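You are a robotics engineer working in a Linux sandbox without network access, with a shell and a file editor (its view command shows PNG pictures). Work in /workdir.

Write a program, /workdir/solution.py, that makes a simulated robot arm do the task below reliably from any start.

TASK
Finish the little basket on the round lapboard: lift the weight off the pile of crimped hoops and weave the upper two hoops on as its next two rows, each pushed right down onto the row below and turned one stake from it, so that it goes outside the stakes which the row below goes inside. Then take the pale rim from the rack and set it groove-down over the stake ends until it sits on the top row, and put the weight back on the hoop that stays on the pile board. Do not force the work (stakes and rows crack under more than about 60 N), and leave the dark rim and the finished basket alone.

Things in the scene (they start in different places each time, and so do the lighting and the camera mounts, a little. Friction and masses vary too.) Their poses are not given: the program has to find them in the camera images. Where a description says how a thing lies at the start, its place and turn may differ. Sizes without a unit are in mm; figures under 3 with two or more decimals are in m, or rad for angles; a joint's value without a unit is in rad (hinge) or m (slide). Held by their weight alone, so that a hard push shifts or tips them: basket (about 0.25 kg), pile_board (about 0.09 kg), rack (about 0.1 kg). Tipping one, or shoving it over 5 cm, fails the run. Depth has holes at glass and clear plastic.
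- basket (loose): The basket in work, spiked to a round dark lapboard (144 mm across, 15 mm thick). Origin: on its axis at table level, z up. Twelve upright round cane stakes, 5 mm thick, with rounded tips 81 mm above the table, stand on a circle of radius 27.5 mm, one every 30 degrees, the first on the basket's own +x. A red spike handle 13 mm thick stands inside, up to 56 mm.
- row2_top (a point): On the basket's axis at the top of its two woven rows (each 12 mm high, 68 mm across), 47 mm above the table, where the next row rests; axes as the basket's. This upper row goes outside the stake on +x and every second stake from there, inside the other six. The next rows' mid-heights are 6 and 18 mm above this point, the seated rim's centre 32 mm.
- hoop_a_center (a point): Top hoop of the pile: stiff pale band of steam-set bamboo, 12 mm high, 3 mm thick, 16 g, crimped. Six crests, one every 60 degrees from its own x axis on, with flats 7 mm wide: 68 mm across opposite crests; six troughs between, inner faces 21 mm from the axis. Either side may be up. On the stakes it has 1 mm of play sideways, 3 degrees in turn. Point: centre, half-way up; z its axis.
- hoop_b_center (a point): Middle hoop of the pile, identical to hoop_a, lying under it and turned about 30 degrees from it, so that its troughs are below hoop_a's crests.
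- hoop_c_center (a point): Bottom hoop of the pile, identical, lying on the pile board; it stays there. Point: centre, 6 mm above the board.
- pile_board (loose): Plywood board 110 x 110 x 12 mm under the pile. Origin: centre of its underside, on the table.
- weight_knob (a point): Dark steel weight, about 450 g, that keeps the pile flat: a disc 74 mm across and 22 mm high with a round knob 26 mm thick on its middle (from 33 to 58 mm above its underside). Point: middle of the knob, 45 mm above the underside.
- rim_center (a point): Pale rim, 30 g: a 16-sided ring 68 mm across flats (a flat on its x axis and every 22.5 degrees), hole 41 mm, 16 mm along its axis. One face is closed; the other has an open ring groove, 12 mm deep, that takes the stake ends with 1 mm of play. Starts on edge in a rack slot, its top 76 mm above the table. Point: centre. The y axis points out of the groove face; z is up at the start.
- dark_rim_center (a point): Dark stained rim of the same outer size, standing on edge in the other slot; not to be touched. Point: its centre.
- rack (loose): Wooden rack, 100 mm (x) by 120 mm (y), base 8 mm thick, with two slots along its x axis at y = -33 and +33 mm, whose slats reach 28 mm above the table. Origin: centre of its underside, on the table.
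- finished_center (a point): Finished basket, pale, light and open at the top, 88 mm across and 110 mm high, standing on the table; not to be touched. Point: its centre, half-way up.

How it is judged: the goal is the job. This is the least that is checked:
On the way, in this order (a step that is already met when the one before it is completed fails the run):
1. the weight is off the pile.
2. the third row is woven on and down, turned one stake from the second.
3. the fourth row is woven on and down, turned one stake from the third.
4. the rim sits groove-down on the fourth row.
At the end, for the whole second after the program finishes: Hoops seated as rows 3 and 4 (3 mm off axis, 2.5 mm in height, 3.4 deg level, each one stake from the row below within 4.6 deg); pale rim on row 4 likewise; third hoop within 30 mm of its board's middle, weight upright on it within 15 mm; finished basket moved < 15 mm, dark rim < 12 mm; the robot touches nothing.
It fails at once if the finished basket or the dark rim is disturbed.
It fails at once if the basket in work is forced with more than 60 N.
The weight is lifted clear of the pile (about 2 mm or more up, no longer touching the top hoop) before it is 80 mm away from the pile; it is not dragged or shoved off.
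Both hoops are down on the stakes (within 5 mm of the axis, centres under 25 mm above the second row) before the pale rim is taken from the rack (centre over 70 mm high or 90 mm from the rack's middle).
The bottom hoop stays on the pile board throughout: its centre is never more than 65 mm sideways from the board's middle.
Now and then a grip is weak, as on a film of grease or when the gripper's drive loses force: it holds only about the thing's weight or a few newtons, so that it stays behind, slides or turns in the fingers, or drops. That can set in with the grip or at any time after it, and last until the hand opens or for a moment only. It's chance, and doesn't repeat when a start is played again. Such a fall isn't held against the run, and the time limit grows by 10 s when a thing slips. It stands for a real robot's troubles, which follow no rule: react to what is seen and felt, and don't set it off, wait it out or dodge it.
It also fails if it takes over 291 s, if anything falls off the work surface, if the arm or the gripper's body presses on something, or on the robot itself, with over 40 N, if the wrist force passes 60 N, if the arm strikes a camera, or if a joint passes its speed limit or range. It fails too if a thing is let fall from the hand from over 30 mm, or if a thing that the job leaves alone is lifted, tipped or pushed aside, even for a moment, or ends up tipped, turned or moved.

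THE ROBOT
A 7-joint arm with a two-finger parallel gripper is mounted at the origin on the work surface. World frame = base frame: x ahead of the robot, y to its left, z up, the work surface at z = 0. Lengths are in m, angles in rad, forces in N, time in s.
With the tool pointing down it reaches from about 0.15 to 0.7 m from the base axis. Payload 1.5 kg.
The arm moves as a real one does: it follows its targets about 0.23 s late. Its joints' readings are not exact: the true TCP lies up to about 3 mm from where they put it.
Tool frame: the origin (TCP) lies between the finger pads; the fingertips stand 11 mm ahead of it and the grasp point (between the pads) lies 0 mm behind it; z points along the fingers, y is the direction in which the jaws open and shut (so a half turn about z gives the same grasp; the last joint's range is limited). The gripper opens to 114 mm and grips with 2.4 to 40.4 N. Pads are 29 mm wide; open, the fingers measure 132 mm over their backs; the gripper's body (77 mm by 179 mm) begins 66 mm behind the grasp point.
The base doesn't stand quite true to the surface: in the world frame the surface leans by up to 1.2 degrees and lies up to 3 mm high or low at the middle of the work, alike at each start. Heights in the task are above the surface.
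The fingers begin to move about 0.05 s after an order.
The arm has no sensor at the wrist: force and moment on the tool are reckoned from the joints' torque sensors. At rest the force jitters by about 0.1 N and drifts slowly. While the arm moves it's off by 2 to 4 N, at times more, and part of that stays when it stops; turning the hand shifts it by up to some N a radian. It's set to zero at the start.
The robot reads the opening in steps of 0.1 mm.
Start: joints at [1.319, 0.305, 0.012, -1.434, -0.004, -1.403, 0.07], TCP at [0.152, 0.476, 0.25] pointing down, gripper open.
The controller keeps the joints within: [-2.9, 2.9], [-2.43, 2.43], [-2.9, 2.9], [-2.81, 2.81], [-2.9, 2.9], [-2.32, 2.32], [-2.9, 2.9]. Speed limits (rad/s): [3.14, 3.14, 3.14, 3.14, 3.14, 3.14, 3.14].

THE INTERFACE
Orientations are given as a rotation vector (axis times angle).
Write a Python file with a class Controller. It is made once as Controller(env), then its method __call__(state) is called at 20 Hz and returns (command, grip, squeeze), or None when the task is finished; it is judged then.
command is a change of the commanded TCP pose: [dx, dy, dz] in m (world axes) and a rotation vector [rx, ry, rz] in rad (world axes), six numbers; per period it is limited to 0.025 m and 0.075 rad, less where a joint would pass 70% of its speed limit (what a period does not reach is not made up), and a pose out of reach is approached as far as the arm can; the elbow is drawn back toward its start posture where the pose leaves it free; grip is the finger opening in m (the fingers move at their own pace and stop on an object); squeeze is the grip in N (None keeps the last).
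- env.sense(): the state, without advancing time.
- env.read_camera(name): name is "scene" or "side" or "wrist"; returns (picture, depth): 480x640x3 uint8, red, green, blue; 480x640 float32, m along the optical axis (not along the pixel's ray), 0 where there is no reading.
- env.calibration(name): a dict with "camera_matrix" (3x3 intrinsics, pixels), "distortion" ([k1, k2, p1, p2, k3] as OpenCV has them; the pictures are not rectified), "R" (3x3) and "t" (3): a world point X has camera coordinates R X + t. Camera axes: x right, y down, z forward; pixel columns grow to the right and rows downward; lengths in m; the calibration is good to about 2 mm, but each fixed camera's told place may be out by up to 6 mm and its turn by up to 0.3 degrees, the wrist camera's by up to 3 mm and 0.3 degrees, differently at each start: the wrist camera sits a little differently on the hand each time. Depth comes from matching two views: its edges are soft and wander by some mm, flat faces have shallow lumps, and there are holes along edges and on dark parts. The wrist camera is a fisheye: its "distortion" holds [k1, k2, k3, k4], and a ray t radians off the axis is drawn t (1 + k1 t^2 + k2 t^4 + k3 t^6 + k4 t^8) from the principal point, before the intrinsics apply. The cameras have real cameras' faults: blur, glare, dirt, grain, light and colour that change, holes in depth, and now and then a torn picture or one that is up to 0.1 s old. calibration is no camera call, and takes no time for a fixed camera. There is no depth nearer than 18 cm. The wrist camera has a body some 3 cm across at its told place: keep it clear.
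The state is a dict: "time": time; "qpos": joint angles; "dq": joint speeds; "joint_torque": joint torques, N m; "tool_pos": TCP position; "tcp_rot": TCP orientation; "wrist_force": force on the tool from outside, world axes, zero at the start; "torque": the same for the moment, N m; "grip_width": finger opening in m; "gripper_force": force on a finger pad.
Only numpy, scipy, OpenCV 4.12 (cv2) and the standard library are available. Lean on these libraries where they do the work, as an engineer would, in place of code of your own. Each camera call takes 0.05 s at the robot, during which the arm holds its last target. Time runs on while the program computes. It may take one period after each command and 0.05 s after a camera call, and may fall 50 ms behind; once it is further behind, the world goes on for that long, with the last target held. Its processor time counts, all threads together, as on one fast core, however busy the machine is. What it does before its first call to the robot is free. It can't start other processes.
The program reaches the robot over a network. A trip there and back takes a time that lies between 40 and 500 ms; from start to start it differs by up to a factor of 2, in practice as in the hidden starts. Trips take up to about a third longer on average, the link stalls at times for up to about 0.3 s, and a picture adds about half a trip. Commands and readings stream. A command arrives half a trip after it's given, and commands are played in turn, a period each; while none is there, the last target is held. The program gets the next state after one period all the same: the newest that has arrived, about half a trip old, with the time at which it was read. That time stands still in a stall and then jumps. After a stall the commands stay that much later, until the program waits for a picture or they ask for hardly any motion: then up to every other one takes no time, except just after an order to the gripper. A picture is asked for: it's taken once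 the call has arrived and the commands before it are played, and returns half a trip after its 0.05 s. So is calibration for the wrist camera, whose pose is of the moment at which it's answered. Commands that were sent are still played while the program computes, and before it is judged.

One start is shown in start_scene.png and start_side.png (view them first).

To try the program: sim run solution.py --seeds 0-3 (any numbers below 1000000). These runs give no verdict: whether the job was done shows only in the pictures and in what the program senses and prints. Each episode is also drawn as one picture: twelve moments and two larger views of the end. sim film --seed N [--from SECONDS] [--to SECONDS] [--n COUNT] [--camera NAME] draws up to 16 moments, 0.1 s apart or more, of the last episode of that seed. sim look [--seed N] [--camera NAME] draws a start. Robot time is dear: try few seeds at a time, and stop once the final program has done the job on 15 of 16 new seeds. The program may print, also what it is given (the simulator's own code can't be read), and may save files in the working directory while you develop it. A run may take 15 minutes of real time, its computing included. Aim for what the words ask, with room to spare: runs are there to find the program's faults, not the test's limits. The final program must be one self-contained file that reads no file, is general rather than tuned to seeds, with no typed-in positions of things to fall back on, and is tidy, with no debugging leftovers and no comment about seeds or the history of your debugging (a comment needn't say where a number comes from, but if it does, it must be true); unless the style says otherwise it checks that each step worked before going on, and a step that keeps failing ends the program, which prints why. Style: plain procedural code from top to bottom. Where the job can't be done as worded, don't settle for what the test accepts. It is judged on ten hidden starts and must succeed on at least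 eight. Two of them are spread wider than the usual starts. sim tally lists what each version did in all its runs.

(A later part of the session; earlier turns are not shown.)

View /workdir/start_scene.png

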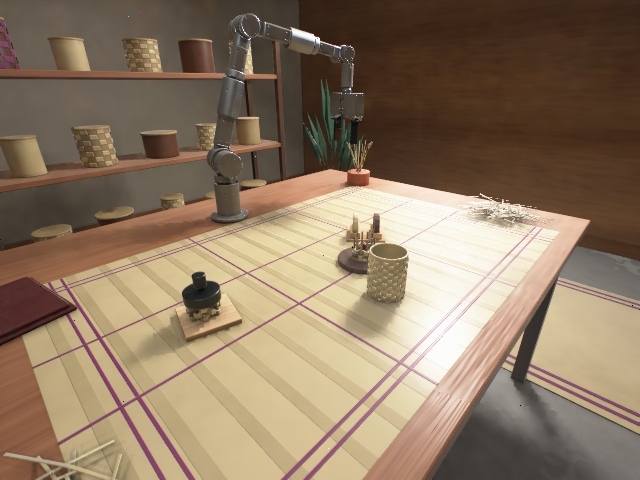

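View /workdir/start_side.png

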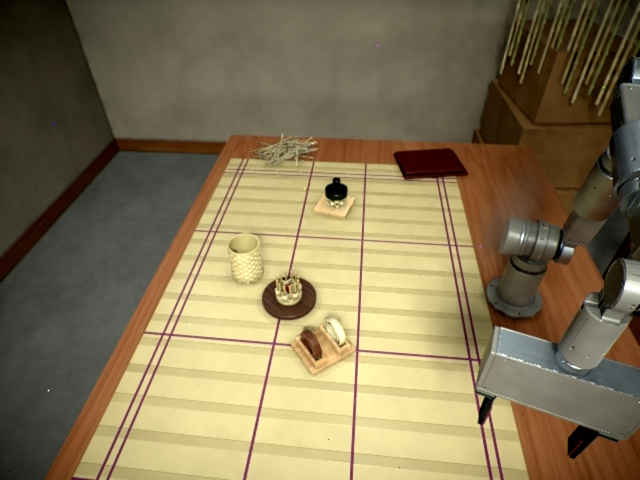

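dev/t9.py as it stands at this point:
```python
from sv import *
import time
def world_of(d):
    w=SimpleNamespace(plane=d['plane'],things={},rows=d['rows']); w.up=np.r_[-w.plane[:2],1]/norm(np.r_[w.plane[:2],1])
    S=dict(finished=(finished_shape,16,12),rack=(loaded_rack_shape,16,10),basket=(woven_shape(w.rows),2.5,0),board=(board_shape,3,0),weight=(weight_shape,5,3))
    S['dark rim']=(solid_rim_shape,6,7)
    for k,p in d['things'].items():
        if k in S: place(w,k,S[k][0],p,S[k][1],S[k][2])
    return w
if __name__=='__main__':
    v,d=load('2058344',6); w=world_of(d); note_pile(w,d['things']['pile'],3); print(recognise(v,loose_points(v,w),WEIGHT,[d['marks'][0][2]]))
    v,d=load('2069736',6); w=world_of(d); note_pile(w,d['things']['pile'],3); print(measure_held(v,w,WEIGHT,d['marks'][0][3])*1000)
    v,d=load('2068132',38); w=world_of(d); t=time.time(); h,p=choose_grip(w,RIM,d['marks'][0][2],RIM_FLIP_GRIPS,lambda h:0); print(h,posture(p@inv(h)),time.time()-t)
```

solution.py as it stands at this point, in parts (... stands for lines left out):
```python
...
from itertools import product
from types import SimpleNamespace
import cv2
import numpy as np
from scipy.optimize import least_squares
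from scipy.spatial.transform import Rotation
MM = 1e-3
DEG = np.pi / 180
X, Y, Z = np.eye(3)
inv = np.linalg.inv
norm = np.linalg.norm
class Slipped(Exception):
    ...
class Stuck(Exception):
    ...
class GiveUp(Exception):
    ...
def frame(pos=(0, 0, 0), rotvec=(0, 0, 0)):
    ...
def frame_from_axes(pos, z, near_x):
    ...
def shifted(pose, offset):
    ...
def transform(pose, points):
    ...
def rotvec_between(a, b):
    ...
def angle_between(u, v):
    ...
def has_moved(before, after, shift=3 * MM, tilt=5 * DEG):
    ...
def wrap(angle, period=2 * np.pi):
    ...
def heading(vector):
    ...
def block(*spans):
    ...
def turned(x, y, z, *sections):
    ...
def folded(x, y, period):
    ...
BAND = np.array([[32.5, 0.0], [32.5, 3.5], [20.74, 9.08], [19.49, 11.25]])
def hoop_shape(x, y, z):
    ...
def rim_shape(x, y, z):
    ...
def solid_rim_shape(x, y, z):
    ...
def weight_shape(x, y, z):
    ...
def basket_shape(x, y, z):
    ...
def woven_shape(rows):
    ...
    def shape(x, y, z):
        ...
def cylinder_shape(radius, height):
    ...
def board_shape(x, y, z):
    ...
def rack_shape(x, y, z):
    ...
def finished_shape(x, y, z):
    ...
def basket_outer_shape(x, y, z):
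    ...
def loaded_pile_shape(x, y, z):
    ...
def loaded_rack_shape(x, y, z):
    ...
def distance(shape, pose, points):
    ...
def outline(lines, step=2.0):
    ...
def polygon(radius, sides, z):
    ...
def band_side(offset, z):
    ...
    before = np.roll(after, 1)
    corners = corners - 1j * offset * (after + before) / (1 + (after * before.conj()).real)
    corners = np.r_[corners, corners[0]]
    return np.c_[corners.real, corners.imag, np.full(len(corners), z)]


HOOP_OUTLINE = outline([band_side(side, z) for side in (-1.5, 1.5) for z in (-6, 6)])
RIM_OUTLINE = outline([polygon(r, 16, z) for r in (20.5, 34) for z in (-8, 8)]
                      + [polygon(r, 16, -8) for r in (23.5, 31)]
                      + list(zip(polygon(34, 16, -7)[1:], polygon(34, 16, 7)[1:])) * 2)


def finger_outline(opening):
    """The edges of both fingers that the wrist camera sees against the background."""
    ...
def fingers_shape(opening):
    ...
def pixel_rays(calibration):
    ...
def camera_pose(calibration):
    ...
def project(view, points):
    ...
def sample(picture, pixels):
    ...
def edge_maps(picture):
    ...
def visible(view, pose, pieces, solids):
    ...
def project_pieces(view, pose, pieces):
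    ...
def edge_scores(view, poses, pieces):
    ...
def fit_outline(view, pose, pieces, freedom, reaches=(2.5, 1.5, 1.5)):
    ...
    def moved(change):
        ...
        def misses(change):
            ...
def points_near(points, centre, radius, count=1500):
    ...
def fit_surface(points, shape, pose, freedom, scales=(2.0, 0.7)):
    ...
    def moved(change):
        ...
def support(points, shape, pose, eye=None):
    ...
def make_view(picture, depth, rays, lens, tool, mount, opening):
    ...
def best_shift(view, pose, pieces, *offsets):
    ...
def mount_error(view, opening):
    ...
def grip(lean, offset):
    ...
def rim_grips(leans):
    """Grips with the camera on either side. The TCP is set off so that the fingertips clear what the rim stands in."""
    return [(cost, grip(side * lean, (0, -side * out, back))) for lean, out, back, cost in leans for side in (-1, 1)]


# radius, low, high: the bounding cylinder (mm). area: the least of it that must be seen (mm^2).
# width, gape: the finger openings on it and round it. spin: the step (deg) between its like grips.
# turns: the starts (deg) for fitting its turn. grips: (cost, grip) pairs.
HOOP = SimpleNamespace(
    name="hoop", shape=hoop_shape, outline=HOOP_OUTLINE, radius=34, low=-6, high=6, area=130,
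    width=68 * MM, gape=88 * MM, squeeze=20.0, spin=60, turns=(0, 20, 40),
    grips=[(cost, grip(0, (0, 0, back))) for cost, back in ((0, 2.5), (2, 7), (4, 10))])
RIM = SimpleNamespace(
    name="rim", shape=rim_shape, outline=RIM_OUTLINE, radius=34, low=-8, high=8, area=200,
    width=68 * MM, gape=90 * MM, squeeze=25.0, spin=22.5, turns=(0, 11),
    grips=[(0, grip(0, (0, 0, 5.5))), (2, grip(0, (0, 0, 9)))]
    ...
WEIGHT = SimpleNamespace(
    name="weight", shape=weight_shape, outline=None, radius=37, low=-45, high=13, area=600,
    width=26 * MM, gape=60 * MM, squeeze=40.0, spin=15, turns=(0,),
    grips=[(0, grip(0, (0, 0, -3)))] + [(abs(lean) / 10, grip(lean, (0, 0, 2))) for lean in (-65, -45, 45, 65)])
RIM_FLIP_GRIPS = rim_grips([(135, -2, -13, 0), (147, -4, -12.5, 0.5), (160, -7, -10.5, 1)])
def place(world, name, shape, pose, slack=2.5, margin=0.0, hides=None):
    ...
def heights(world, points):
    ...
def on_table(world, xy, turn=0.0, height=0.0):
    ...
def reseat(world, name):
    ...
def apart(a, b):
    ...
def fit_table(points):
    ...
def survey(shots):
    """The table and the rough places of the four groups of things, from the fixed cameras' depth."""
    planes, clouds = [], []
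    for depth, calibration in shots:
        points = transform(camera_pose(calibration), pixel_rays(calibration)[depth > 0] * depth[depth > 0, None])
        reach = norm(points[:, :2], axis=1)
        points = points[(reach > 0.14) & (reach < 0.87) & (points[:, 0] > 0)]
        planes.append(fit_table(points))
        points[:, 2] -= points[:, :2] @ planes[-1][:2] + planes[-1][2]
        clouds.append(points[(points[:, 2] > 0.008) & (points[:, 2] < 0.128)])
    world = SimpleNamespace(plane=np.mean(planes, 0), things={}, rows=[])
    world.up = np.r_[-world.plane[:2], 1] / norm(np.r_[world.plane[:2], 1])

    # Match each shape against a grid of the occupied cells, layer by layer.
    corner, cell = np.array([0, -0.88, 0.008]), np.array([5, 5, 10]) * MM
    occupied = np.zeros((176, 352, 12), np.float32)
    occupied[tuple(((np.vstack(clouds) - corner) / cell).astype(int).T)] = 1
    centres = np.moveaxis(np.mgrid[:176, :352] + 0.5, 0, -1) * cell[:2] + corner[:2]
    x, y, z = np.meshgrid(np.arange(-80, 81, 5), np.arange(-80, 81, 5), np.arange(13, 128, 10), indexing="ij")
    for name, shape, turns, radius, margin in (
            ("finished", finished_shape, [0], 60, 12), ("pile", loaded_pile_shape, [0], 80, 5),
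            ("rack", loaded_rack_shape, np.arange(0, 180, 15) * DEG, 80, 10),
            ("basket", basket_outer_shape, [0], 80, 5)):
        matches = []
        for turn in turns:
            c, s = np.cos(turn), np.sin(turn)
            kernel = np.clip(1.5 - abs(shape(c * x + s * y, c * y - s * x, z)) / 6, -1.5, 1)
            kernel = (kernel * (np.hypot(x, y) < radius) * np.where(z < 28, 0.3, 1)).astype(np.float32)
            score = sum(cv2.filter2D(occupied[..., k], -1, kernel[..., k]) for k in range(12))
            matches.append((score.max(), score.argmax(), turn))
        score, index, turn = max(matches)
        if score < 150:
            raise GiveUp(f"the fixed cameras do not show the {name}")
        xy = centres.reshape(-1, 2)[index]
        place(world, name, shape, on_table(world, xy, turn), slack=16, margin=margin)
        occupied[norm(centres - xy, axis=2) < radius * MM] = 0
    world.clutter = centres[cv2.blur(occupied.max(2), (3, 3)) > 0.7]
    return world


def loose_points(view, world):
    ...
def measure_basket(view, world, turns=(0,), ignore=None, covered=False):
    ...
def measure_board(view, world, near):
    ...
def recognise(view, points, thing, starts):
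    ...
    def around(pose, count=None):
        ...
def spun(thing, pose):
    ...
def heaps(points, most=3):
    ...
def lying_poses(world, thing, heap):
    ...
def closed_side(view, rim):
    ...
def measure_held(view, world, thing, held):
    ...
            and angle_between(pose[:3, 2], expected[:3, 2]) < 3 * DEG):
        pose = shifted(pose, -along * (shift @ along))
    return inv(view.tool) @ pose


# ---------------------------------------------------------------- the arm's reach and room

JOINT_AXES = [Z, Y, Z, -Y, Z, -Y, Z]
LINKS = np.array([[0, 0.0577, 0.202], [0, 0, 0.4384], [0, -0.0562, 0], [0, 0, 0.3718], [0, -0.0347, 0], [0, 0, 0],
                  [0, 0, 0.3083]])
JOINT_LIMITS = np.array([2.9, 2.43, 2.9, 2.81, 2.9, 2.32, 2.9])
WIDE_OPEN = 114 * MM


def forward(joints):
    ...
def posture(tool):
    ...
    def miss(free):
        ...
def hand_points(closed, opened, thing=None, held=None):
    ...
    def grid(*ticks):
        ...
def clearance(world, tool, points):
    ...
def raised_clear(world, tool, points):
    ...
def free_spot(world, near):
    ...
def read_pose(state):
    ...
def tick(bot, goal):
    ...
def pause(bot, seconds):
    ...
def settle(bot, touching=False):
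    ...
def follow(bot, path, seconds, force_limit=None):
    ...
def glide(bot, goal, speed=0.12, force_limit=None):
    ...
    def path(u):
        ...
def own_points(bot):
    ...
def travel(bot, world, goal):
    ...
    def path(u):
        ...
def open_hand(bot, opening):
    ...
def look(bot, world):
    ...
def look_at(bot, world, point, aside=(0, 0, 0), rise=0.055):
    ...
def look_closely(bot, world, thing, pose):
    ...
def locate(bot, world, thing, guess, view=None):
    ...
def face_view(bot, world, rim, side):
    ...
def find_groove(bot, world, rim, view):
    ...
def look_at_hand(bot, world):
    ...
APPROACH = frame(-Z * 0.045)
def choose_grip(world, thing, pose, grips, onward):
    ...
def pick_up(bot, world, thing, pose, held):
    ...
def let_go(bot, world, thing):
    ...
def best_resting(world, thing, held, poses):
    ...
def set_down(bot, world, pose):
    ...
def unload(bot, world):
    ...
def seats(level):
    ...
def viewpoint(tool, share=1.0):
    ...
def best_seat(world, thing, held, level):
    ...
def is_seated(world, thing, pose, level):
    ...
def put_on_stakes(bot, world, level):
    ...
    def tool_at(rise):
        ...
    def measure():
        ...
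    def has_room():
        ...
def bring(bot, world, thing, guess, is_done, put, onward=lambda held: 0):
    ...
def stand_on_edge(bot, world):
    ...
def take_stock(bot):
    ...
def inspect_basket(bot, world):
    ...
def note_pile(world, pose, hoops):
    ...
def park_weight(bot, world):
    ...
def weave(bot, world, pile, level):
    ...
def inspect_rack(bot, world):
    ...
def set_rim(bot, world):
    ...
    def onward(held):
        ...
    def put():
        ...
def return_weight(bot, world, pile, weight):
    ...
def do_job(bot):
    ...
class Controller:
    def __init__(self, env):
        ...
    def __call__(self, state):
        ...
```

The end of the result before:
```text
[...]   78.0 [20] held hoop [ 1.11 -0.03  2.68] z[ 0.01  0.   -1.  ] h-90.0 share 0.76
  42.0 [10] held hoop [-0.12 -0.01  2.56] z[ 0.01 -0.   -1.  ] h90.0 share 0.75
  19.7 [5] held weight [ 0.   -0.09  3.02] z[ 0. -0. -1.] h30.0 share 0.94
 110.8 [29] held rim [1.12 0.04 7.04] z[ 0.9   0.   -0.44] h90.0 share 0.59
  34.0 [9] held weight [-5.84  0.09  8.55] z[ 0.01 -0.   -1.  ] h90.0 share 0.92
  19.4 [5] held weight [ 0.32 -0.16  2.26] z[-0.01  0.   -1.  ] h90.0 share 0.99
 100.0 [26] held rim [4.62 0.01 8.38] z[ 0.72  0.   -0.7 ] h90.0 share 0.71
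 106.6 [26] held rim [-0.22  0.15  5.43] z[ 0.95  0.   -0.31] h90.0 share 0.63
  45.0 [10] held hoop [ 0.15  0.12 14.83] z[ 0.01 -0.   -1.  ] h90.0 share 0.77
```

```bash
cd /workdir; python3 - <<'E'
s=open('solution.py').read()
a='''((0, 2.5), (2, 7), (4, 10))])'''
assert a in s
s=s.replace(a,'''((0, 2.5), (2, 7), (4, 10))]
    + [(3 + abs(lean) / 10, grip(lean, (0, 0, back))) for lean in (-35, -20, 20, 35) for back in (8, 12)])''')
open('solution.py','w').write(s)
E
cat > dev/t10.py <<'E'
from t9 import *
import glob,solution
v,d=load('2176185',18); w=world_of(d); h,p=choose_grip(w,HOOP,d['marks'][0][2],HOOP.grips,lambda h:0); print(h[:3,2],posture(p@inv(h)),best_seat(w,HOOP,h,3)[0])
src=open('/workdir/solution.py').read().replace("matches.append((score.max(), score.argmax(), turn))","matches.append((score.max(), score.argmax(), turn)); ALL.append(score)").replace("        score, index, turn = max(matches)\n","        score, index, turn = max(matches); M=np.max(ALL,0); ALL.clear(); OUT.append((round(score),round(M[norm(centres-centres.reshape(-1,2)[index],axis=2)>.09].max())))\n")
G=dict(ALL=[],OUT=[]); exec(src,G)
for f in sorted(glob.glob('data/e2*')):
    sh=pickle.load(open(f,'rb')); r=[]
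    w=G['survey']([(s[2],s[3]) for s in sh[:2]]); print(G['OUT'],end=' '); 
    for k in (0,1):
        try: w1=G['survey']([(sh[k][2],sh[k][3])]); print(round(max(apart(w.things[n].pose,w1.things[n].pose) for n in w.things)*1e3),end=' ')
        except Exception as e: print(e,end=' ')
    G['OUT'].clear(); print()
E
python3 dev/t10.py; cat solution.py | sed -n '225,$p'; awk 'length>120' solution.py
```

```text
[-0.34  0.   -0.94] (array([ 0.22,  0.41,  0.  , -1.98, -0.18, -0.42,  0.45]), np.float64(0.9733370092699916)) 0.19472248218450006
[(729, 255), (512, 301), (450, 85), (425, 111)] 5 7 
[(631, 185), (480, 291), (446, 65), (464, 118)] 14 10 
[(644, 207), (495, 249), (404, 56), (378, 112)] 11 5 
[(716, 180), (508, 305), (394, 76), (430, 118)] 11 5 
[(633, 204), (478, 276), (416, 77), (399, 109)] 14 10 
[(704, 180), (493, 258), (381, 69), (374, 110)] 11 5 
[(661, 200), (468, 313), (408, 80), (455, 126)] the fixed cameras do not show the rack 7 
[(723, 208), (527, 306), (399, 86), (450, 115)] 5 5 
[(634, 153), (454, 291), (347, 79), (434, 126)] 11 7 
[(654, 162), (481, 280), (350, 85), (399, 116)] 14 5 
[(717, 195), (513, 292), (424, 85), (419, 109)] 5 7 
[(671, 166), (466, 284), (341, 82), (411, 113)] 16 7 
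[(706, 174), (506, 321), (363, 62), (447, 116)] the fixed cameras do not show the rack 7 
[(674, 193), (502, 253), (437, 65), (395, 94)] the fixed cameras do not show the rack 5 
[(656, 146), (492, 247), (340, 75), (398, 105)] 14 5 
[(673, 151), (474, 251), (369, 79), (390, 115)] 7 5 
    return outline([np.multiply(line, (1, side, 1)) for side in (-1, 1) for line in lines], step=1.3)


def fingers_shape(opening):
    y0 = opening / 2 / MM
    return lambda x, y, z: np.minimum(block((x, -15, 15), (abs(y), y0, y0 + 11), (z, -70, 11)),
                                      block((x, -39, 39), (z, -130, -104)))


# ---------------------------------------------------------------- pictures

def pixel_rays(calibration):
    """For each pixel, the point that it sees at a depth of 1 m."""
    v, u = np.mgrid[:480, :640]
    pixels = np.dstack([u, v]).reshape(-1, 1, 2).astype(float)
    fisheye = len(calibration["distortion"]) == 4
    undistort = cv2.fisheye.undistortPoints if fisheye else cv2.undistortPoints
    flat = undistort(pixels, np.array(calibration["camera_matrix"]), np.array(calibration["distortion"]))
    return np.dstack([flat.reshape(480, 640, 2), np.ones((480, 640))])


def camera_pose(calibration):
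    pose = frame(calibration["t"])
    pose[:3, :3] = calibration["R"]
    return inv(pose)


def project(view, points):
    """Pixels of world points in a wrist view."""
    local = transform(inv(view.camera), points.reshape(-1, 3))
    pixels = cv2.fisheye.distortPoints((local[:, :2] / local[:, 2:])[None], *view.lens)
    return pixels.reshape(points.shape[:-1] + (2,))


def sample(picture, pixels):
    maps = pixels.astype(np.float32).reshape(len(pixels), -1, 2)
    return cv2.remap(picture, maps, None, cv2.INTER_LINEAR).reshape(pixels.shape[:-1] + picture.shape[2:])


def edge_maps(picture):
    """How sharply the colour changes (0 to 1) across each of eight directions."""
    log = np.log(cv2.GaussianBlur(picture.astype(np.float32), (0, 0), 0.8) + 12)
    gx, gy = cv2.Sobel(log, -1, 1, 0, scale=1 / 8), cv2.Sobel(log, -1, 0, 1, scale=1 / 8)
    xx, xy, yy = (cv2.transform(m, np.ones((1, 3))) for m in (gx * gx, gx * gy, gy * gy))
    maps = []
    for a in np.arange(8) * np.pi / 8:
        c, s = float(np.cos(a)), float(np.sin(a))
        across = np.sqrt(np.maximum(c * c * xx + 2 * c * s * xy + s * s * yy, 0))
        maps.append(across / (across + np.sqrt(np.maximum(xx + yy - across ** 2, 0)) + 0.04))
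    return np.array(maps), gx, gy


def visible(view, pose, pieces, solids):
    """The pieces of an outline that none of the (shape, pose) solids hides from the camera."""
    middles = transform(pose, pieces.mean(1))
    toward = view.camera[:3, 3] - middles
    toward /= norm(toward, axis=1, keepdims=True)
    steps = np.r_[np.arange(1, 16, 1.0), np.arange(16, 130, 4.0)] * MM
    rays = (middles[:, None] + toward[:, None] * steps[:, None]).reshape(-1, 3)
    clear = np.ones(len(pieces), bool)
    for shape, place in solids:
        clear &= distance(shape, place, rays).reshape(len(pieces), -1).min(1) > 0.05
    return pieces[clear]


def project_pieces(view, pose, pieces):
    """Middles and unit normals, in the picture, of the pieces of an outline."""
    ends = project(view, transform(pose, pieces))
    normals = (ends[:, 1] - ends[:, 0])[:, ::-1] * (1, -1)
    return ends.mean(1), normals / norm(normals, axis=1, keepdims=True)


def edge_scores(view, poses, pieces):
    """How well an outline lies on edges of the picture, for poses that are turned alike."""
    normals = project_pieces(view, poses[0], pieces)[1]
    direction = np.round(heading(normals.T) / (np.pi / 8)).astype(int) % 8
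    pixels = project(view, transform(poses[0], pieces.mean(1)) + (poses[:, None, :3, 3] - poses[0, :3, 3]))
    u, v = np.moveaxis(np.clip(np.round(pixels), 0, (639, 479)).astype(int), -1, 0)
    return view.edges[direction, v, u].mean(1)


def fit_outline(view, pose, pieces, freedom, reaches=(2.5, 1.5, 1.5)):
    """Pull an outline onto the nearest picture edges. Returns the pose and the share on an edge.

    freedom tells how far (m, rad) the pose may be off along and about its own axes.
    """
    start, freedom = pose, np.array(freedom, float)
    change = np.zeros(np.count_nonzero(freedom))
    scale = np.diag(freedom)[freedom > 0]

    def moved(change):
        return start @ frame(*np.split(change @ scale, 2))

    for reach in reaches:
        middles, normals = project_pieces(view, moved(change), pieces)
        offsets = np.arange(-reach, reach + 0.01, 0.125)
        pixels = middles[:, None] + normals[:, None] * offsets[:, None]
        slope = norm(sample(view.gx, pixels) * normals[:, None, :1]
                     + sample(view.gy, pixels) * normals[:, None, 1:], axis=2)
        peak = slope.argmax(1)
        strength = slope.max(1) / (slope.max(1) + 0.03) * (peak > 0) * (peak < len(offsets) - 1)
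        targets = middles + normals * offsets[peak, None]

        def misses(change):
            return ((project(view, transform(moved(change), pieces.mean(1))) - targets) * normals).sum(1)

        change = least_squares(lambda c: np.r_[misses(c) * strength, 0.5 * c], change,
                               loss="cauchy", f_scale=0.4, max_nfev=8).x
    return moved(change), np.mean((abs(misses(change)) < 0.8) & (strength > 0.25))


def points_near(points, centre, radius, count=1500):
    points = points[norm(points - centre, axis=1) < radius]
    return points[np.linspace(0, len(points) - 1, min(count, len(points))).astype(int)]


def fit_surface(points, shape, pose, freedom, scales=(2.0, 0.7)):
    """Pull a shape onto depth points. Returns the pose and how many of the points lie on it."""
    if len(points) < 20:
        return pose, 0
    start, freedom = pose, np.array(freedom, float)
    change = np.zeros(np.count_nonzero(freedom))
    scale = np.diag(freedom)[freedom > 0]

    def moved(change):
        return start @ frame(*np.split(change @ scale, 2))

    for soft in scales:
        change = least_squares(lambda c: np.r_[distance(shape, moved(c), points), 0.5 * c], change,
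                               loss="cauchy", f_scale=soft, max_nfev=12, ftol=1e-4).x
    return moved(change), support(points, shape, moved(change))


def support(points, shape, pose, eye=None):
    """How many points lie on a shape; if an eye is given, only on faces that are not turned away from it."""
    gaps = distance(shape, pose, points)
    weights = np.exp(-0.5 * gaps ** 2)
    if eye is not None:
        toward = (eye - points) / norm(eye - points, axis=1, keepdims=True)
        weights *= distance(shape, pose, points + toward * 4 * MM) > -2
    return weights.sum()


def make_view(picture, depth, rays, lens, tool, mount, opening):
    view = SimpleNamespace(picture=picture, depth=depth, rays=rays, lens=lens, tool=tool,
                           camera=tool @ mount, fingers=(fingers_shape(opening), tool))
    view.points = transform(view.camera, rays[depth > 0] * depth[depth > 0, None])
    view.edges, view.gx, view.gy = edge_maps(picture)
    return view


def best_shift(view, pose, pieces, *offsets):
    """Try a grid of world offsets; returns the best score and its pose."""
    poses = np.repeat(pose[None], np.prod([len(o) for o in offsets]), 0)
    poses[:, :3, 3] += np.sum(list(product(*offsets)), 1)
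    scores = edge_scores(view, poses, pieces)
    return scores.max(), poses[scores.argmax()]


def mount_error(view, opening):
    """Where the fingers appear in the tool frame, less where they are."""
    pieces = finger_outline(opening)
    grid = [np.outer(np.arange(-4.5, 4.6, step) * MM, axis) for step, axis in zip((0.5, 0.5, 1), view.tool[:3, :3].T)]
    pose = best_shift(view, view.tool, pieces[::2], *grid)[1]
    pose, share = fit_outline(view, pose, pieces, [3 * MM] * 3 + [0] * 3)
    return (inv(view.tool) @ pose)[:3, 3], share


# ---------------------------------------------------------------- the things to handle

def grip(lean, offset):
    """A thing's pose in the tool frame when the jaws lie along its x axis.

    The hand comes from the thing's +z, leaning over about the jaws' axis; offset (mm) is the TCP.
    """
    return inv(frame(np.multiply(offset, MM), X * lean * DEG) @ frame_from_axes((0, 0, 0), -Z, Y))


def rim_grips(leans):
    """Grips with the camera on either side. The TCP is set off so that the fingertips clear what the rim stands in."""
    return [(cost, grip(side * lean, (0, -side * out, back))) for lean, out, back, cost in leans for side in (-1, 1)]


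# radius, low, high: the bounding cylinder (mm). area: the least of it that must be seen (mm^2).
# width, gape: the finger openings on it and round it. spin: the step (deg) between its like grips.
# turns: the starts (deg) for fitting its turn. grips: (cost, grip) pairs.
HOOP = SimpleNamespace(
    name="hoop", shape=hoop_shape, outline=HOOP_OUTLINE, radius=34, low=-6, high=6, area=130,
    width=68 * MM, gape=88 * MM, squeeze=20.0, spin=60, turns=(0, 20, 40),
    grips=[(cost, grip(0, (0, 0, back))) for cost, back in ((0, 2.5), (2, 7), (4, 10))]
    + [(3 + abs(lean) / 10, grip(lean, (0, 0, back))) for lean in (-35, -20, 20, 35) for back in (8, 12)])
RIM = SimpleNamespace(
    name="rim", shape=rim_shape, outline=RIM_OUTLINE, radius=34, low=-8, high=8, area=200,
    width=68 * MM, gape=90 * MM, squeeze=25.0, spin=22.5, turns=(0, 11),
    grips=[(0, grip(0, (0, 0, 5.5))), (2, grip(0, (0, 0, 9)))]
    + rim_grips([(45, 8, 2.5, 0), (55, 7.5, 2.5, 0.2), (63, 6.5, 2.5, 0.4), (72, 5, 2, 0.6), (80, 4, 1, 1),
                 (88, 2.5, 0, 1.5)]))
WEIGHT = SimpleNamespace(
    name="weight", shape=weight_shape, outline=None, radius=37, low=-45, high=13, area=600,
    width=26 * MM, gape=60 * MM, squeeze=40.0, spin=15, turns=(0,),
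    grips=[(0, grip(0, (0, 0, -3)))] + [(abs(lean) / 10, grip(lean, (0, 0, 2))) for lean in (-65, -45, 45, 65)])
RIM_FLIP_GRIPS = rim_grips([(135, -2, -13, 0), (147, -4, -12.5, 0.5), (160, -7, -10.5, 1)])


# ---------------------------------------------------------------- what is where

def place(world, name, shape, pose, slack=2.5, margin=0.0, hides=None):
    """Note a thing. Points within slack (mm) of it, or of hides, are its own; the hand keeps margin (mm) more."""
    world.things[name] = SimpleNamespace(shape=shape, pose=pose, slack=slack, margin=margin, hides=hides or shape)


def heights(world, points):
    return points[..., 2] - points[..., :2] @ world.plane[:2] - world.plane[2]


def on_table(world, xy, turn=0.0, height=0.0):
    pos = np.r_[xy[:2], world.plane @ [xy[0], xy[1], 1]] + world.up * height
    return frame_from_axes(pos, world.up, [np.cos(turn), np.sin(turn), 0])


def reseat(world, name):
    """Put a roughly known thing on the table as last measured; returns its pose."""
    thing = world.things[name]
    thing.pose = on_table(world, thing.pose[:2, 3], heading(thing.pose[:3, 0]))
    return thing.pose


def apart(a, b):
    """The horizontal distance between two poses."""
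    return norm(a[:2, 3] - b[:2, 3])


def fit_table(points):
    points = points[abs(points[:, 2]) < 0.025]
    terms = np.c_[points[:, :2], np.ones(len(points))]
    on = np.ones(len(points), bool)
    for tolerance in (12, 6, 4, 3):
        plane = np.linalg.lstsq(terms[on], points[on, 2], rcond=None)[0]
        on = abs(terms @ plane - points[:, 2]) < tolerance * MM
    return plane


def survey(shots):
    """The table and the rough places of the four groups of things, from the fixed cameras' depth."""
    planes, clouds = [], []
    for depth, calibration in shots:
        points = transform(camera_pose(calibration), pixel_rays(calibration)[depth > 0] * depth[depth > 0, None])
        reach = norm(points[:, :2], axis=1)
        points = points[(reach > 0.14) & (reach < 0.87) & (points[:, 0] > 0)]
        planes.append(fit_table(points))
        points[:, 2] -= points[:, :2] @ planes[-1][:2] + planes[-1][2]
        clouds.append(points[(points[:, 2] > 0.008) & (points[:, 2] < 0.128)])
    world = SimpleNamespace(plane=np.mean(planes, 0), things={}, rows=[])
    world.up = np.r_[-world.plane[:2], 1] / norm(np.r_[world.plane[:2], 1])

    # Match each shape against a grid of the occupied cells, layer by layer.
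    corner, cell = np.array([0, -0.88, 0.008]), np.array([5, 5, 10]) * MM
    occupied = np.zeros((176, 352, 12), np.float32)
    occupied[tuple(((np.vstack(clouds) - corner) / cell).astype(int).T)] = 1
    centres = np.moveaxis(np.mgrid[:176, :352] + 0.5, 0, -1) * cell[:2] + corner[:2]
    x, y, z = np.meshgrid(np.arange(-80, 81, 5), np.arange(-80, 81, 5), np.arange(13, 128, 10), indexing="ij")
    for name, shape, turns, radius, margin in (
            ("finished", finished_shape, [0], 60, 12), ("pile", loaded_pile_shape, [0], 80, 5),
            ("rack", loaded_rack_shape, np.arange(0, 180, 15) * DEG, 80, 10),
            ("basket", basket_outer_shape, [0], 80, 5)):
        matches = []
        for turn in turns:
            c, s = np.cos(turn), np.sin(turn)
            kernel = np.clip(1.5 - abs(shape(c * x + s * y, c * y - s * x, z)) / 6, -1.5, 1)
            kernel = (kernel * (np.hypot(x, y) < radius) * np.where(z < 28, 0.3, 1)).astype(np.float32)
            score = sum(cv2.filter2D(occupied[..., k], -1, kernel[..., k]) for k in range(12))
            matches.append((score.max(), score.argmax(), turn))
        score, index, turn = max(matches)
        if score < 150:
            raise GiveUp(f"the fixed cameras do not show the {name}")
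        xy = centres.reshape(-1, 2)[index]
        place(world, name, shape, on_table(world, xy, turn), slack=16, margin=margin)
        occupied[norm(centres - xy, axis=2) < radius * MM] = 0
    world.clutter = centres[cv2.blur(occupied.max(2), (3, 3)) > 0.7]
    return world


def loose_points(view, world):
    """The points above the table that belong to none of the noted things."""
    height = heights(world, view.points)
    points = view.points[(height > 5 * MM) & (height < 0.15)]
    for thing in world.things.values():
        near = np.flatnonzero(norm(points[:, :2] - thing.pose[:2, 3], axis=1) < 0.11)
        points = np.delete(points, near[distance(thing.hides, thing.pose, points[near]) < thing.slack], 0)
< truncated lines 307-803 >
...hing, held, poses):
    """Of the poses in which a thing may be set down, the easiest that has room: (effort, pose)."""
    points = hand_points(thing.width, thing.gape)
    options = sorted(((posture(pose @ inv(held))[1], pose) for pose in poses), key=lambda option: option[0])
    for effort, pose in options:
        if effort < np.inf and clearance(world, pose @ inv(held), points) > 0.3:
            return effort, pose
    return np.inf, None


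def set_down(bot, world, pose):
    """Set the held thing down in this pose, turned about the vertical as suits the arm."""
    thing = bot.thing
    turned_poses = [frame(pose[:3, 3], world.up * a * DEG) @ shifted(pose, -pose[:3, 3]) for a in range(0, 360, 30)]
    pose = best_resting(world, thing, bot.held, turned_poses)[1]
    if pose is None:
        raise Stuck("the hand has no room to set it down")
    above = shifted(pose, world.up * 0.016) @ inv(bot.held)
    yield from travel(bot, world, shifted(above, world.up * max(0, bot.goal[2, 3] - above[2, 3])))
    yield from glide(bot, above, speed=0.025, force_limit=14)
    yield from settle(bot, touching=True)
    yield from look_at_hand(bot, world)
    pose = frame_from_axes(pose[:3, 3], pose[:3, 2], (bot.goal @ bot.held)[:3, 0])
    yield from glide(bot, shifted(pose, world.up * 0.009) @ inv(bot.held), speed=0.02)
    yield from glide(bot, shifted(pose, -world.up * MM) @ inv(bot.held), speed=0.012, force_limit=14)
    yield from settle(bot, touching=True)
    yield from let_go(bot, world, thing)
    return pose


def unload(bot, world):
    """Lay down a thing whose pose in the hand is doubtful, so as to grip it afresh."""
    thing = bot.thing
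    spot = on_table(world, free_spot(world, bot.goal), height=(15 - thing.low) * MM)
    low = shifted(bot.goal, spot[:3, 3] - bot.goal[:3, 3])
    low = shifted(low, world.up * MM * max(0, 4 - clearance(world, low, own_points(bot))))
    yield from travel(bot, world, shifted(low, world.up * 0.035))
    yield from glide(bot, low, speed=0.012, force_limit=10)
    yield from settle(bot, touching=True)
    yield from let_go(bot, world, thing)
    return spot


def seats(level):
    """The six like poses, in the basket's frame, of row 3 or 4 or (level 5) of the rim.

    The rim takes the turn of a fifth row, which brings the fingers beside troughs of row 4.
    """
    height = {3: 53, 4: 65, 5: 79}[level] * MM
    return [frame(Z * height, Z * (30 * (level - 2) + turn) * DEG) for turn in range(0, 360, 60)]


def viewpoint(tool, share=1.0):
    """Back from a tool pose over the stakes, to where the held thing does not hide the basket."""
    lean = norm(tool[:2, 2])
    ahead = np.r_[tool[:2, 2 if lean > 0.5 else 0], 0]
    return shifted(tool, Z * 0.025 - ahead / norm(ahead) * (0.07 + 0.035 * lean) * share)


def best_seat(world, thing, held, level):
    """The effort and the pose of the easiest seat, preferring those whose viewpoint is within reach."""
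    poses = [world.things["basket"].pose @ seat for seat in seats(level)]
    viewable = [pose for pose in poses if posture(viewpoint(shifted(pose, Z * 0.02) @ inv(held)))[1] < np.inf]
    effort, pose = best_resting(world, thing, held, viewable)
    if pose is None:
        effort, pose = best_resting(world, thing, held, poses)
        effort += 4
    return effort, pose


def is_seated(world, thing, pose, level):
    """The rim hides the basket's axis, but it cannot lie level at this height unless the stakes are in its groove."""
    off = inv(world.things["basket"].pose @ seats(level)[0]) @ pose
    turn = wrap(heading(off[:3, 0]), 60 * DEG) if thing is HOOP else 0
    return (norm(off[:2, 3]) < (2.6 if thing is HOOP else 6) * MM and abs(off[2, 3]) < 1.8 * MM
            and angle_between(off[:3, 2], Z) < 2.8 * DEG and abs(turn) < 5 * DEG)


def put_on_stakes(bot, world, level):
    """Line the held hoop or rim up with the stakes, feel that it has entered, and push it home."""
    thing = bot.thing
    tips = (81 - thing.low) * MM - seats(level)[0][2, 3]  # this far above its seat it meets the stakes' tips

    def tool_at(rise):
        return world.things["basket"].pose @ frame(Z * rise) @ seat @ inv(bot.held)

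    def measure():
        view = yield from look_at_hand(bot, world)
        return measure_basket(view, world, ignore=(thing.shape, view.tool @ bot.held))

    def has_room():
        return best_resting(world, thing, bot.held, [world.things["basket"].pose @ seat])[1] is not None

    for _ in range(4):
        target = best_seat(world, thing, bot.held, level)[1]
        if target is None:
            raise Stuck("the hand has no room at the basket")
        seat = inv(world.things["basket"].pose) @ target
        asides = [viewpoint(tool_at(tips), share) for share in (1.0, 0.7, 0.4)]
        aside = next((tool for tool in asides if posture(tool)[1] < np.inf), asides[-1])
        yield from travel(bot, world, raised_clear(world, aside, own_points(bot)))
        if not (yield from measure()) or not has_room():
            continue
        yield from travel(bot, world, tool_at(tips + 0.011))
        yield from measure()  # from here the basket may be too near or hidden; then its last pose stands
        if not has_room():
            continue
        for _ in range(3):
            yield from glide(bot, tool_at(tips + 3 * MM), speed=0.03)
            yield from settle(bot)
            if apart(bot.goal, tool_at(tips)) < 0.35 * MM:
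                break
        before = bot.held
        yield from glide(bot, tool_at(tips - 5 * MM), speed=0.01, force_limit=14)
        yield from settle(bot, touching=True)
        short = (bot.state["tool_pos"] - tool_at(tips - 5 * MM)[:3, 3]) @ world.up
        after = measure_held((yield from look(bot, world)), world, thing, before)
        if short < 2 * MM and (after is None or not has_moved(before, after)):
            yield from glide(bot, tool_at(4 * MM), speed=0.025, force_limit=14)
            yield from glide(bot, shifted(bot.goal, -world.up * 5.5 * MM), speed=0.012, force_limit=18)
            yield from settle(bot, touching=True)
            yield from let_go(bot, world, thing)
            return world.things["basket"].pose @ seat
        print(f"the {thing.name} did not enter; lining it up again")
        yield from glide(bot, tool_at(tips + 0.02), speed=0.04)
    raise Stuck("it does not go onto the stakes")


def bring(bot, world, thing, guess, is_done, put, onward=lambda held: 0):
    """Pick a thing and put() it until it is seen to lie as is_done() wants. Returns its pose."""
    world.things.pop(thing.name, None)
    for _ in range(7):
        pose = guess = yield from locate(bot, world, thing, guess)
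        if is_done(pose):
            return pose
        flip = thing is RIM and pose[:3, 2] @ world.up < -0.6
        if flip:
            held, pose = choose_grip(world, thing, pose, RIM_FLIP_GRIPS, lambda held: 0)
        else:
            held, pose = choose_grip(world, thing, pose, thing.grips, onward)
        try:
            try:
                if (yield from pick_up(bot, world, thing, pose, held)):
                    guess = yield from (stand_on_edge(bot, world) if flip else put())
            except Stuck as why:
                print(f"laying the {thing.name} down: {why}")
                guess = yield from unload(bot, world)
        except Slipped:
            print(f"the {thing.name} slipped out of the hand")
            bot.thing, lost_at = None, read_pose(bot.state) @ bot.held
            if apart(lost_at, pose) > 0.02:
                guess = lost_at
            bot.opening = thing.gape
            yield from glide(bot, shifted(bot.goal, world.up * 0.04))
            yield from settle(bot)
    raise GiveUp(f"the {thing.name} is still not in place after several tries")


def stand_on_edge(bot, world):
    """Stand the rim on edge in the open, where it can be gripped from its closed side."""
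    upward = -np.sign(bot.held[2, 1])
    spot = on_table(world, free_spot(world, bot.goal), height=34 * MM)
    return (yield from set_down(bot, world, spot @ frame(rotvec=X * upward * 90 * DEG)))


# ---------------------------------------------------------------- the job

def take_stock(bot):
    """Survey the table, time the link, and find from the fingers where the wrist camera really sits."""
    env, shots, waits = bot.env, [], []
    for name in ("scene", "side"):
        started = env.sense()["time"]
        shots.append((env.read_camera(name)[1], env.calibration(name)))
        waits.append(env.sense()["time"] - started)
    bot.trip = float(np.clip(np.mean(waits) * 0.8, 0.1, 0.6))
    world = survey(shots)

    calibration = env.calibration("wrist")
    bot.goal = read_pose(env.sense())
    bot.lens = np.array(calibration["camera_matrix"]), np.array(calibration["distortion"])
    bot.rays = pixel_rays(calibration)
    bot.mount = inv(bot.goal) @ camera_pose(calibration)
    for _ in range(4):
        view = yield from look(bot, world)
        error, share = mount_error(view, bot.state["grip_width"])
        if share > 0.55:
            bot.mount = shifted(bot.mount, -error)
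            return world
    raise GiveUp("the wrist camera does not show the fingers")


def inspect_basket(bot, world):
    for aside in (0 * Y, 0.03 * Y, -0.03 * Y):
        view = yield from look_at(bot, world, transform(world.things["basket"].pose, Z * 0.07), aside)
        reseat(world, "basket")
        if measure_basket(view, world, turns=range(0, 60, 15)):
            return
    raise GiveUp("the basket cannot be made out")


def note_pile(world, pose, hoops):
    """Note the hoops that stay below the one to be handled next."""
    top = 12 + 12 * hoops
    place(world, "pile", cylinder_shape(31, top), pose, hides=cylinder_shape(40, top))


def park_weight(bot, world):
    """Take the weight off the pile. Returns the pile's pose and the weight's."""
    view = yield from look_at(bot, world, transform(reseat(world, "pile"), Z * 0.093), rise=0.063)
    pile = reseat(world, "pile")
    place(world, "board", board_shape, pile, slack=10)
    measure_board(view, world, pile)
    note_pile(world, pile, 3)
    weight = yield from locate(bot, world, WEIGHT, pile @ frame(Z * 0.093), view)
    pile = on_table(world, weight[:2, 3])
    note_pile(world, pile, 3)
    spot = free_spot(world, pile)
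    weight = yield from bring(
        bot, world, WEIGHT, weight,
        is_done=lambda pose: norm(pose[:2, 3] - spot) < 0.03 and pose[:3, 2] @ world.up > 0.99,
        put=lambda: set_down(bot, world, on_table(world, spot, height=45 * MM)))
    place(world, "weight", weight_shape, weight, slack=5, margin=3)
    return pile, weight


def weave(bot, world, pile, level):
    below = 5 - level
    note_pile(world, pile, below)
    row = yield from bring(
        bot, world, HOOP, pile @ frame(Z * (18 + 12 * below) * MM),
        is_done=lambda pose: is_seated(world, HOOP, pose, level),
        put=lambda: put_on_stakes(bot, world, level))
    basket = world.things["basket"].pose
    world.rows.append(inv(basket) @ row)
    place(world, "basket", woven_shape(world.rows), basket)


def inspect_rack(bot, world):
    """Note the rack and the dark rim. Returns the pale rim's pose."""
    for aside in (0 * Y, 0.04 * Y, -0.04 * Y):
        view = yield from look_at(bot, world, transform(reseat(world, "rack"), Z * 0.076), aside)
        rack, height = reseat(world, "rack"), heights(world, view.points)
        points = points_near(view.points[height > 4 * MM], transform(rack, Z * 0.03), 0.09, 2500)
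        rack, count = fit_surface(points, loaded_rack_shape, rack, [0.01, 0.01, 0.001, 0, 0, 0.3], (4, 2, 0.7))
        if count < max(500, 0.65 * len(points)):
            continue
        rims = []
        for y in (-0.033, 0.033):
            rim = rack @ frame_from_axes((0, y, 0.042), Y, X)
            points = points_near(view.points[height > 0.034], rim[:3, 3], 0.04)
            if len(points) > 100:
                red, green, _ = sample(view.picture, project(view, points)).T.astype(float)
                rim = fit_surface(points, solid_rim_shape, rim, [0.003] * 3 + [0.05] * 3)[0]
                rims.append((np.median(green ** 2 / (red + 5)), rim))
        rims.sort(key=lambda rim: rim[0])
        if len(rims) == 2 and rims[1][0] > 1.25 * rims[0][0]:
            place(world, "rack", rack_shape, rack, slack=4)
            place(world, "dark rim", solid_rim_shape, rims[0][1], slack=6, margin=7)
            return (yield from find_groove(bot, world, rims[1][1], view))
    raise GiveUp("the rack and its two rims cannot be made out")


def set_rim(bot, world):
    """A grip that cannot reach the basket is the last resort; one with the camera above at the basket is best."""
    def onward(held):
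        return min(best_seat(world, RIM, held, 5)[0], 20) + 2 * (held[0, 2] < -0.1)

    def put():
        reaches = best_seat(world, RIM, bot.held, 5)[1] is not None
        return put_on_stakes(bot, world, 5) if reaches else stand_on_edge(bot, world)

    rim = yield from inspect_rack(bot, world)
    rim = yield from bring(bot, world, RIM, rim, lambda pose: is_seated(world, RIM, pose, 5), put, onward)
    place(world, "rim", rim_shape, rim)


def return_weight(bot, world, pile, weight):
    del world.things["pile"]
    hoop = yield from locate(bot, world, HOOP, pile @ frame(Z * 0.018))
    if apart(hoop, world.things["board"].pose) > 0.03:
        raise GiveUp("the last hoop is not in the middle of its board")
    note_pile(world, on_table(world, hoop[:2, 3]), 1)
    target = frame_from_axes(hoop[:3, 3] + world.up * 0.051, world.up, X)
    yield from bring(
        bot, world, WEIGHT, weight,
        is_done=lambda pose: (apart(pose, target) < 8 * MM and abs(pose[2, 3] - target[2, 3]) < 4 * MM
                              and angle_between(pose[:3, 2], world.up) < 3 * DEG),
        put=lambda: set_down(bot, world, target))


def do_job(bot):
    world = yield from take_stock(bot)
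    yield from inspect_basket(bot, world)
    pile, weight = yield from park_weight(bot, world)
    print("the weight is off the pile")
    for level in (3, 4):
        yield from weave(bot, world, pile, level)
        print(f"row {level} is seated")
    yield from set_rim(bot, world)
    print("the rim is seated")
    yield from return_weight(bot, world, pile, weight)
    print("the weight is back: done")


class Controller:
    def __init__(self, env):
        self.bot = SimpleNamespace(env=env, state=None, opening=WIDE_OPEN, squeeze=20.0, thing=None, held=None)
        self.job = do_job(self.bot)

    def __call__(self, state):
        self.bot.state = state
        try:
            return next(self.job), self.bot.opening, self.bot.squeeze
        except StopIteration:
            return None
        except GiveUp as why:
            print(f"giving up: {why}")
            return None
    axes += [np.array([np.cos(thin + a), np.sin(thin + a), 0]) for a in np.arange(4 if thing is WEIGHT else 1) * 45 * DEG]
```

```bash
cd /workdir; python3 - <<'E'
s=open('solution.py').read()
def rep(a,b,n=1):
    global s
    assert s.count(a)==n,(s.count(a),a); s=s.replace(a,b)
rep('''    start, freedom = pose, np.array(freedom, float)
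    change = np.zeros(np.count_nonzero(freedom))
    scale = np.diag(freedom)[freedom > 0]

    def moved(change):
        return start @ frame(*np.split(change @ scale, 2))

''','''    moved, change = adjustable(pose, freedom)
''',2)
rep('''def fit_outline(view, pose, pieces, freedom, reaches=(2.5, 1.5, 1.5)):
    """Pull an outline onto the nearest picture edges. Returns the pose and the share on an edge.

    freedom tells how far (m, rad) the pose may be off along and about its own axes.
    """
''','''def adjustable(pose, freedom):
    """A pose as a function of the parameters of a fit, and their starting values.

    freedom tells how far (m, rad) the pose may be off along and about its own axes.
    """
    scale = np.diag(freedom)[np.array(freedom) > 0]
    return lambda change: pose @ frame(*np.split(change @ scale, 2)), np.zeros(len(scale))


def fit_outline(view, pose, pieces, freedom):
    """Pull an outline onto the nearest picture edges. Returns the pose and the share on an edge."""
''')
rep("for reach in reaches:","for reach in (2.5, 1.5, 1.5):")
rep('''    for shape, place in solids:
        clear &= distance(shape, place, rays)''','''    for shape, where in solids:
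        clear &= distance(shape, where, rays)''')
rep('''    axes += [np.array([np.cos(thin + a), np.sin(thin + a), 0]) for a in np.arange(4 if thing is WEIGHT else 1) * 45 * DEG]
''','''    turns = thin + np.arange(4 if thing is WEIGHT else 1) * 45 * DEG
    axes += [np.array([np.cos(turn), np.sin(turn), 0]) for turn in turns]
''')
rep("RIM_OUTLINE = outline(","# The rim's short axial edges count twice: seen edge-on, they alone tell its range.\nRIM_OUTLINE = outline(")
rep("they alone tell its range","they tell its range best")
rep("JOINT_AXES = [","# Each joint's axis and the link that follows it (m), fitted to the arm's own readings.\nJOINT_AXES = [")
rep('''    """The rim hides the basket's axis, but it cannot lie level at this height unless the stakes are in its groove."""
''','''    """Whether a hoop or the rim is down in its place.

    The rim hides the basket's axis, so it is allowed more offset; it cannot lie level at this height
    unless the stakes are in its groove.
    """
''')
rep('''def set_rim(bot, world):
    """A grip that cannot reach the basket is the last resort; one with the camera above at the basket is best."""
    def onward(held):
''','''def set_rim(bot, world):
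    def onward(held):
        # Best is a grip that leaves the camera on top at the basket; one that cannot get there is the last resort.
''')
open('solution.py','w').write(s)
E
python3 -m pyflakes solution.py 2>/dev/null; python3 dev/t9.py | head -3; sed -n '1,45p' solution.py; wc -l solution.py; time sim run solution.py --seeds 100-107
```

```text
None
[[ 865.99  499.9    12.52    8.5 ]
 [ 500.   -866.     -6.45   -0.31]
"""Weave two hoops onto the basket, cap it with the pale rim and put the weight back.

The fixed cameras give the rough layout. Everything exact is measured with the wrist camera:
things that lie somewhere by fitting their shapes to its depth picture, things in the hand
(too near for depth) by fitting their outlines to its colour picture. The job is a generator
that yields one command per period; see do_job() at the end.

Poses are 4x4 matrices in m. The shapes of things are written in mm.
"""
from itertools import product
from types import SimpleNamespace

import cv2
import numpy as np
from scipy.optimize import least_squares
from scipy.spatial.transform import Rotation

MM = 1e-3
DEG = np.pi / 180
X, Y, Z = np.eye(3)
inv = np.linalg.inv
norm = np.linalg.norm


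class Slipped(Exception):
    """The thing has left the hand."""


class Stuck(Exception):
    """The thing is in the hand, but cannot be put where it belongs the way it is held."""


class GiveUp(Exception):
    """The job cannot go on."""


# ---------------------------------------------------------------- poses

def frame(pos=(0, 0, 0), rotvec=(0, 0, 0)):
    pose = np.eye(4)
    pose[:3, :3] = cv2.Rodrigues(np.array(rotvec, float))[0]
    pose[:3, 3] = pos
    return pose


1328 solution.py
seed 100: ran (148.42 s, 6.46 s of it while the program computed)
  peaks (forces smoothed over 0.04 s; joint_speed as a share of its limit): {'wrist_N': 5.33, 'joint_speed': 0.37}
  printed:
    the weight is off the pile
    row 3 is seated
    row 4 is seated
    the rim is seated
    the weight is back: done
seed 101: ran (145.1 s, 5.86 s of it while the program computed)
  peaks (forces smoothed over 0.04 s; joint_speed as a share of its limit): {'wrist_N': 6.54, 'joint_speed': 0.4}
  printed:
    the weight is off the pile
    row 3 is seated
    row 4 is seated
    the rim is seated
    the weight is back: done
seed 102: ran (152.42 s, 6.42 s of it while the program computed)
  peaks (forces smoothed over 0.04 s; joint_speed as a share of its limit): {'wrist_N': 6.56, 'joint_speed': 0.38}
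  printed:
    the weight is off the pile
    row 3 is seated
    row 4 is seated
    the rim is seated
    the weight is back: done
seed 103: ran (153.24 s, 6.03 s of it while the program computed)
  peaks (forces smoothed over 0.04 s; joint_speed as a share of its limit): {'wrist_N': 7.02, 'joint_speed': 0.37}
  printed:
    the weight is off the pile
    row 3 is seated
    row 4 is seated
    the rim is seated
    the weight is back: done
seed 104: ran (149.39 s, 6.12 s of it while the program computed)
  peaks (forces smoothed over 0.04 s; joint_speed as a share of its limit): {'wrist_N': 5.57, 'joint_speed': 0.41}
  printed:
    the weight is off the pile
    row 3 is seated
    row 4 is seated
    the rim is seated
    the weight is back: done
seed 105: ran (154.34 s, 6.17 s of it while the program computed)
  peaks (forces smoothed over 0.04 s; joint_speed as a share of its limit): {'wrist_N': 5.71, 'joint_speed': 0.43}
  printed:
    the weight is off the pile
    row 3 is seated
    row 4 is seated
    the rim is seated
    the weight is back: done
seed 106: ran (151.22 s, 5.83 s of it while the program computed)
  peaks (forces smoothed over 0.04 s; joint_speed as a share of its limit): {'wrist_N': 6.19, 'joint_speed': 0.36}
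  printed:
    the weight is off the pile
    row 3 is seated
    row 4 is seated
    the rim is seated
    the weight is back: done
seed 107: ran (165.41 s, 6.43 s of it while the program computed)
  peaks (forces smoothed over 0.04 s; joint_speed as a share of its limit): {'wrist_N': 6.0, 'joint_speed': 0.41}
  printed:
    the weight is off the pile
    row 3 is seated
    row 4 is seated
    the rim is seated
    the grip on the weight is poor
    the weight is back: done
seed 100 drawn, picture: /workdir/pics/film_51_100.png
seed 101 drawn, picture: /workdir/pics/film_51_101.png
seed 102 drawn, picture: /workdir/pics/film_51_102.png
seed 103 drawn, picture: /workdir/pics/film_51_103.png
seed 104 drawn, picture: /workdir/pics/film_51_104.png
seed 105 drawn, picture: /workdir/pics/film_51_105.png
seed 106 drawn, picture: /workdir/pics/film_51_106.png
seed 107 drawn, picture: /workdir/pics/film_51_107.png
8 run

real	7m53.947s
user	0m0.030s
sys	0m0.007s
```

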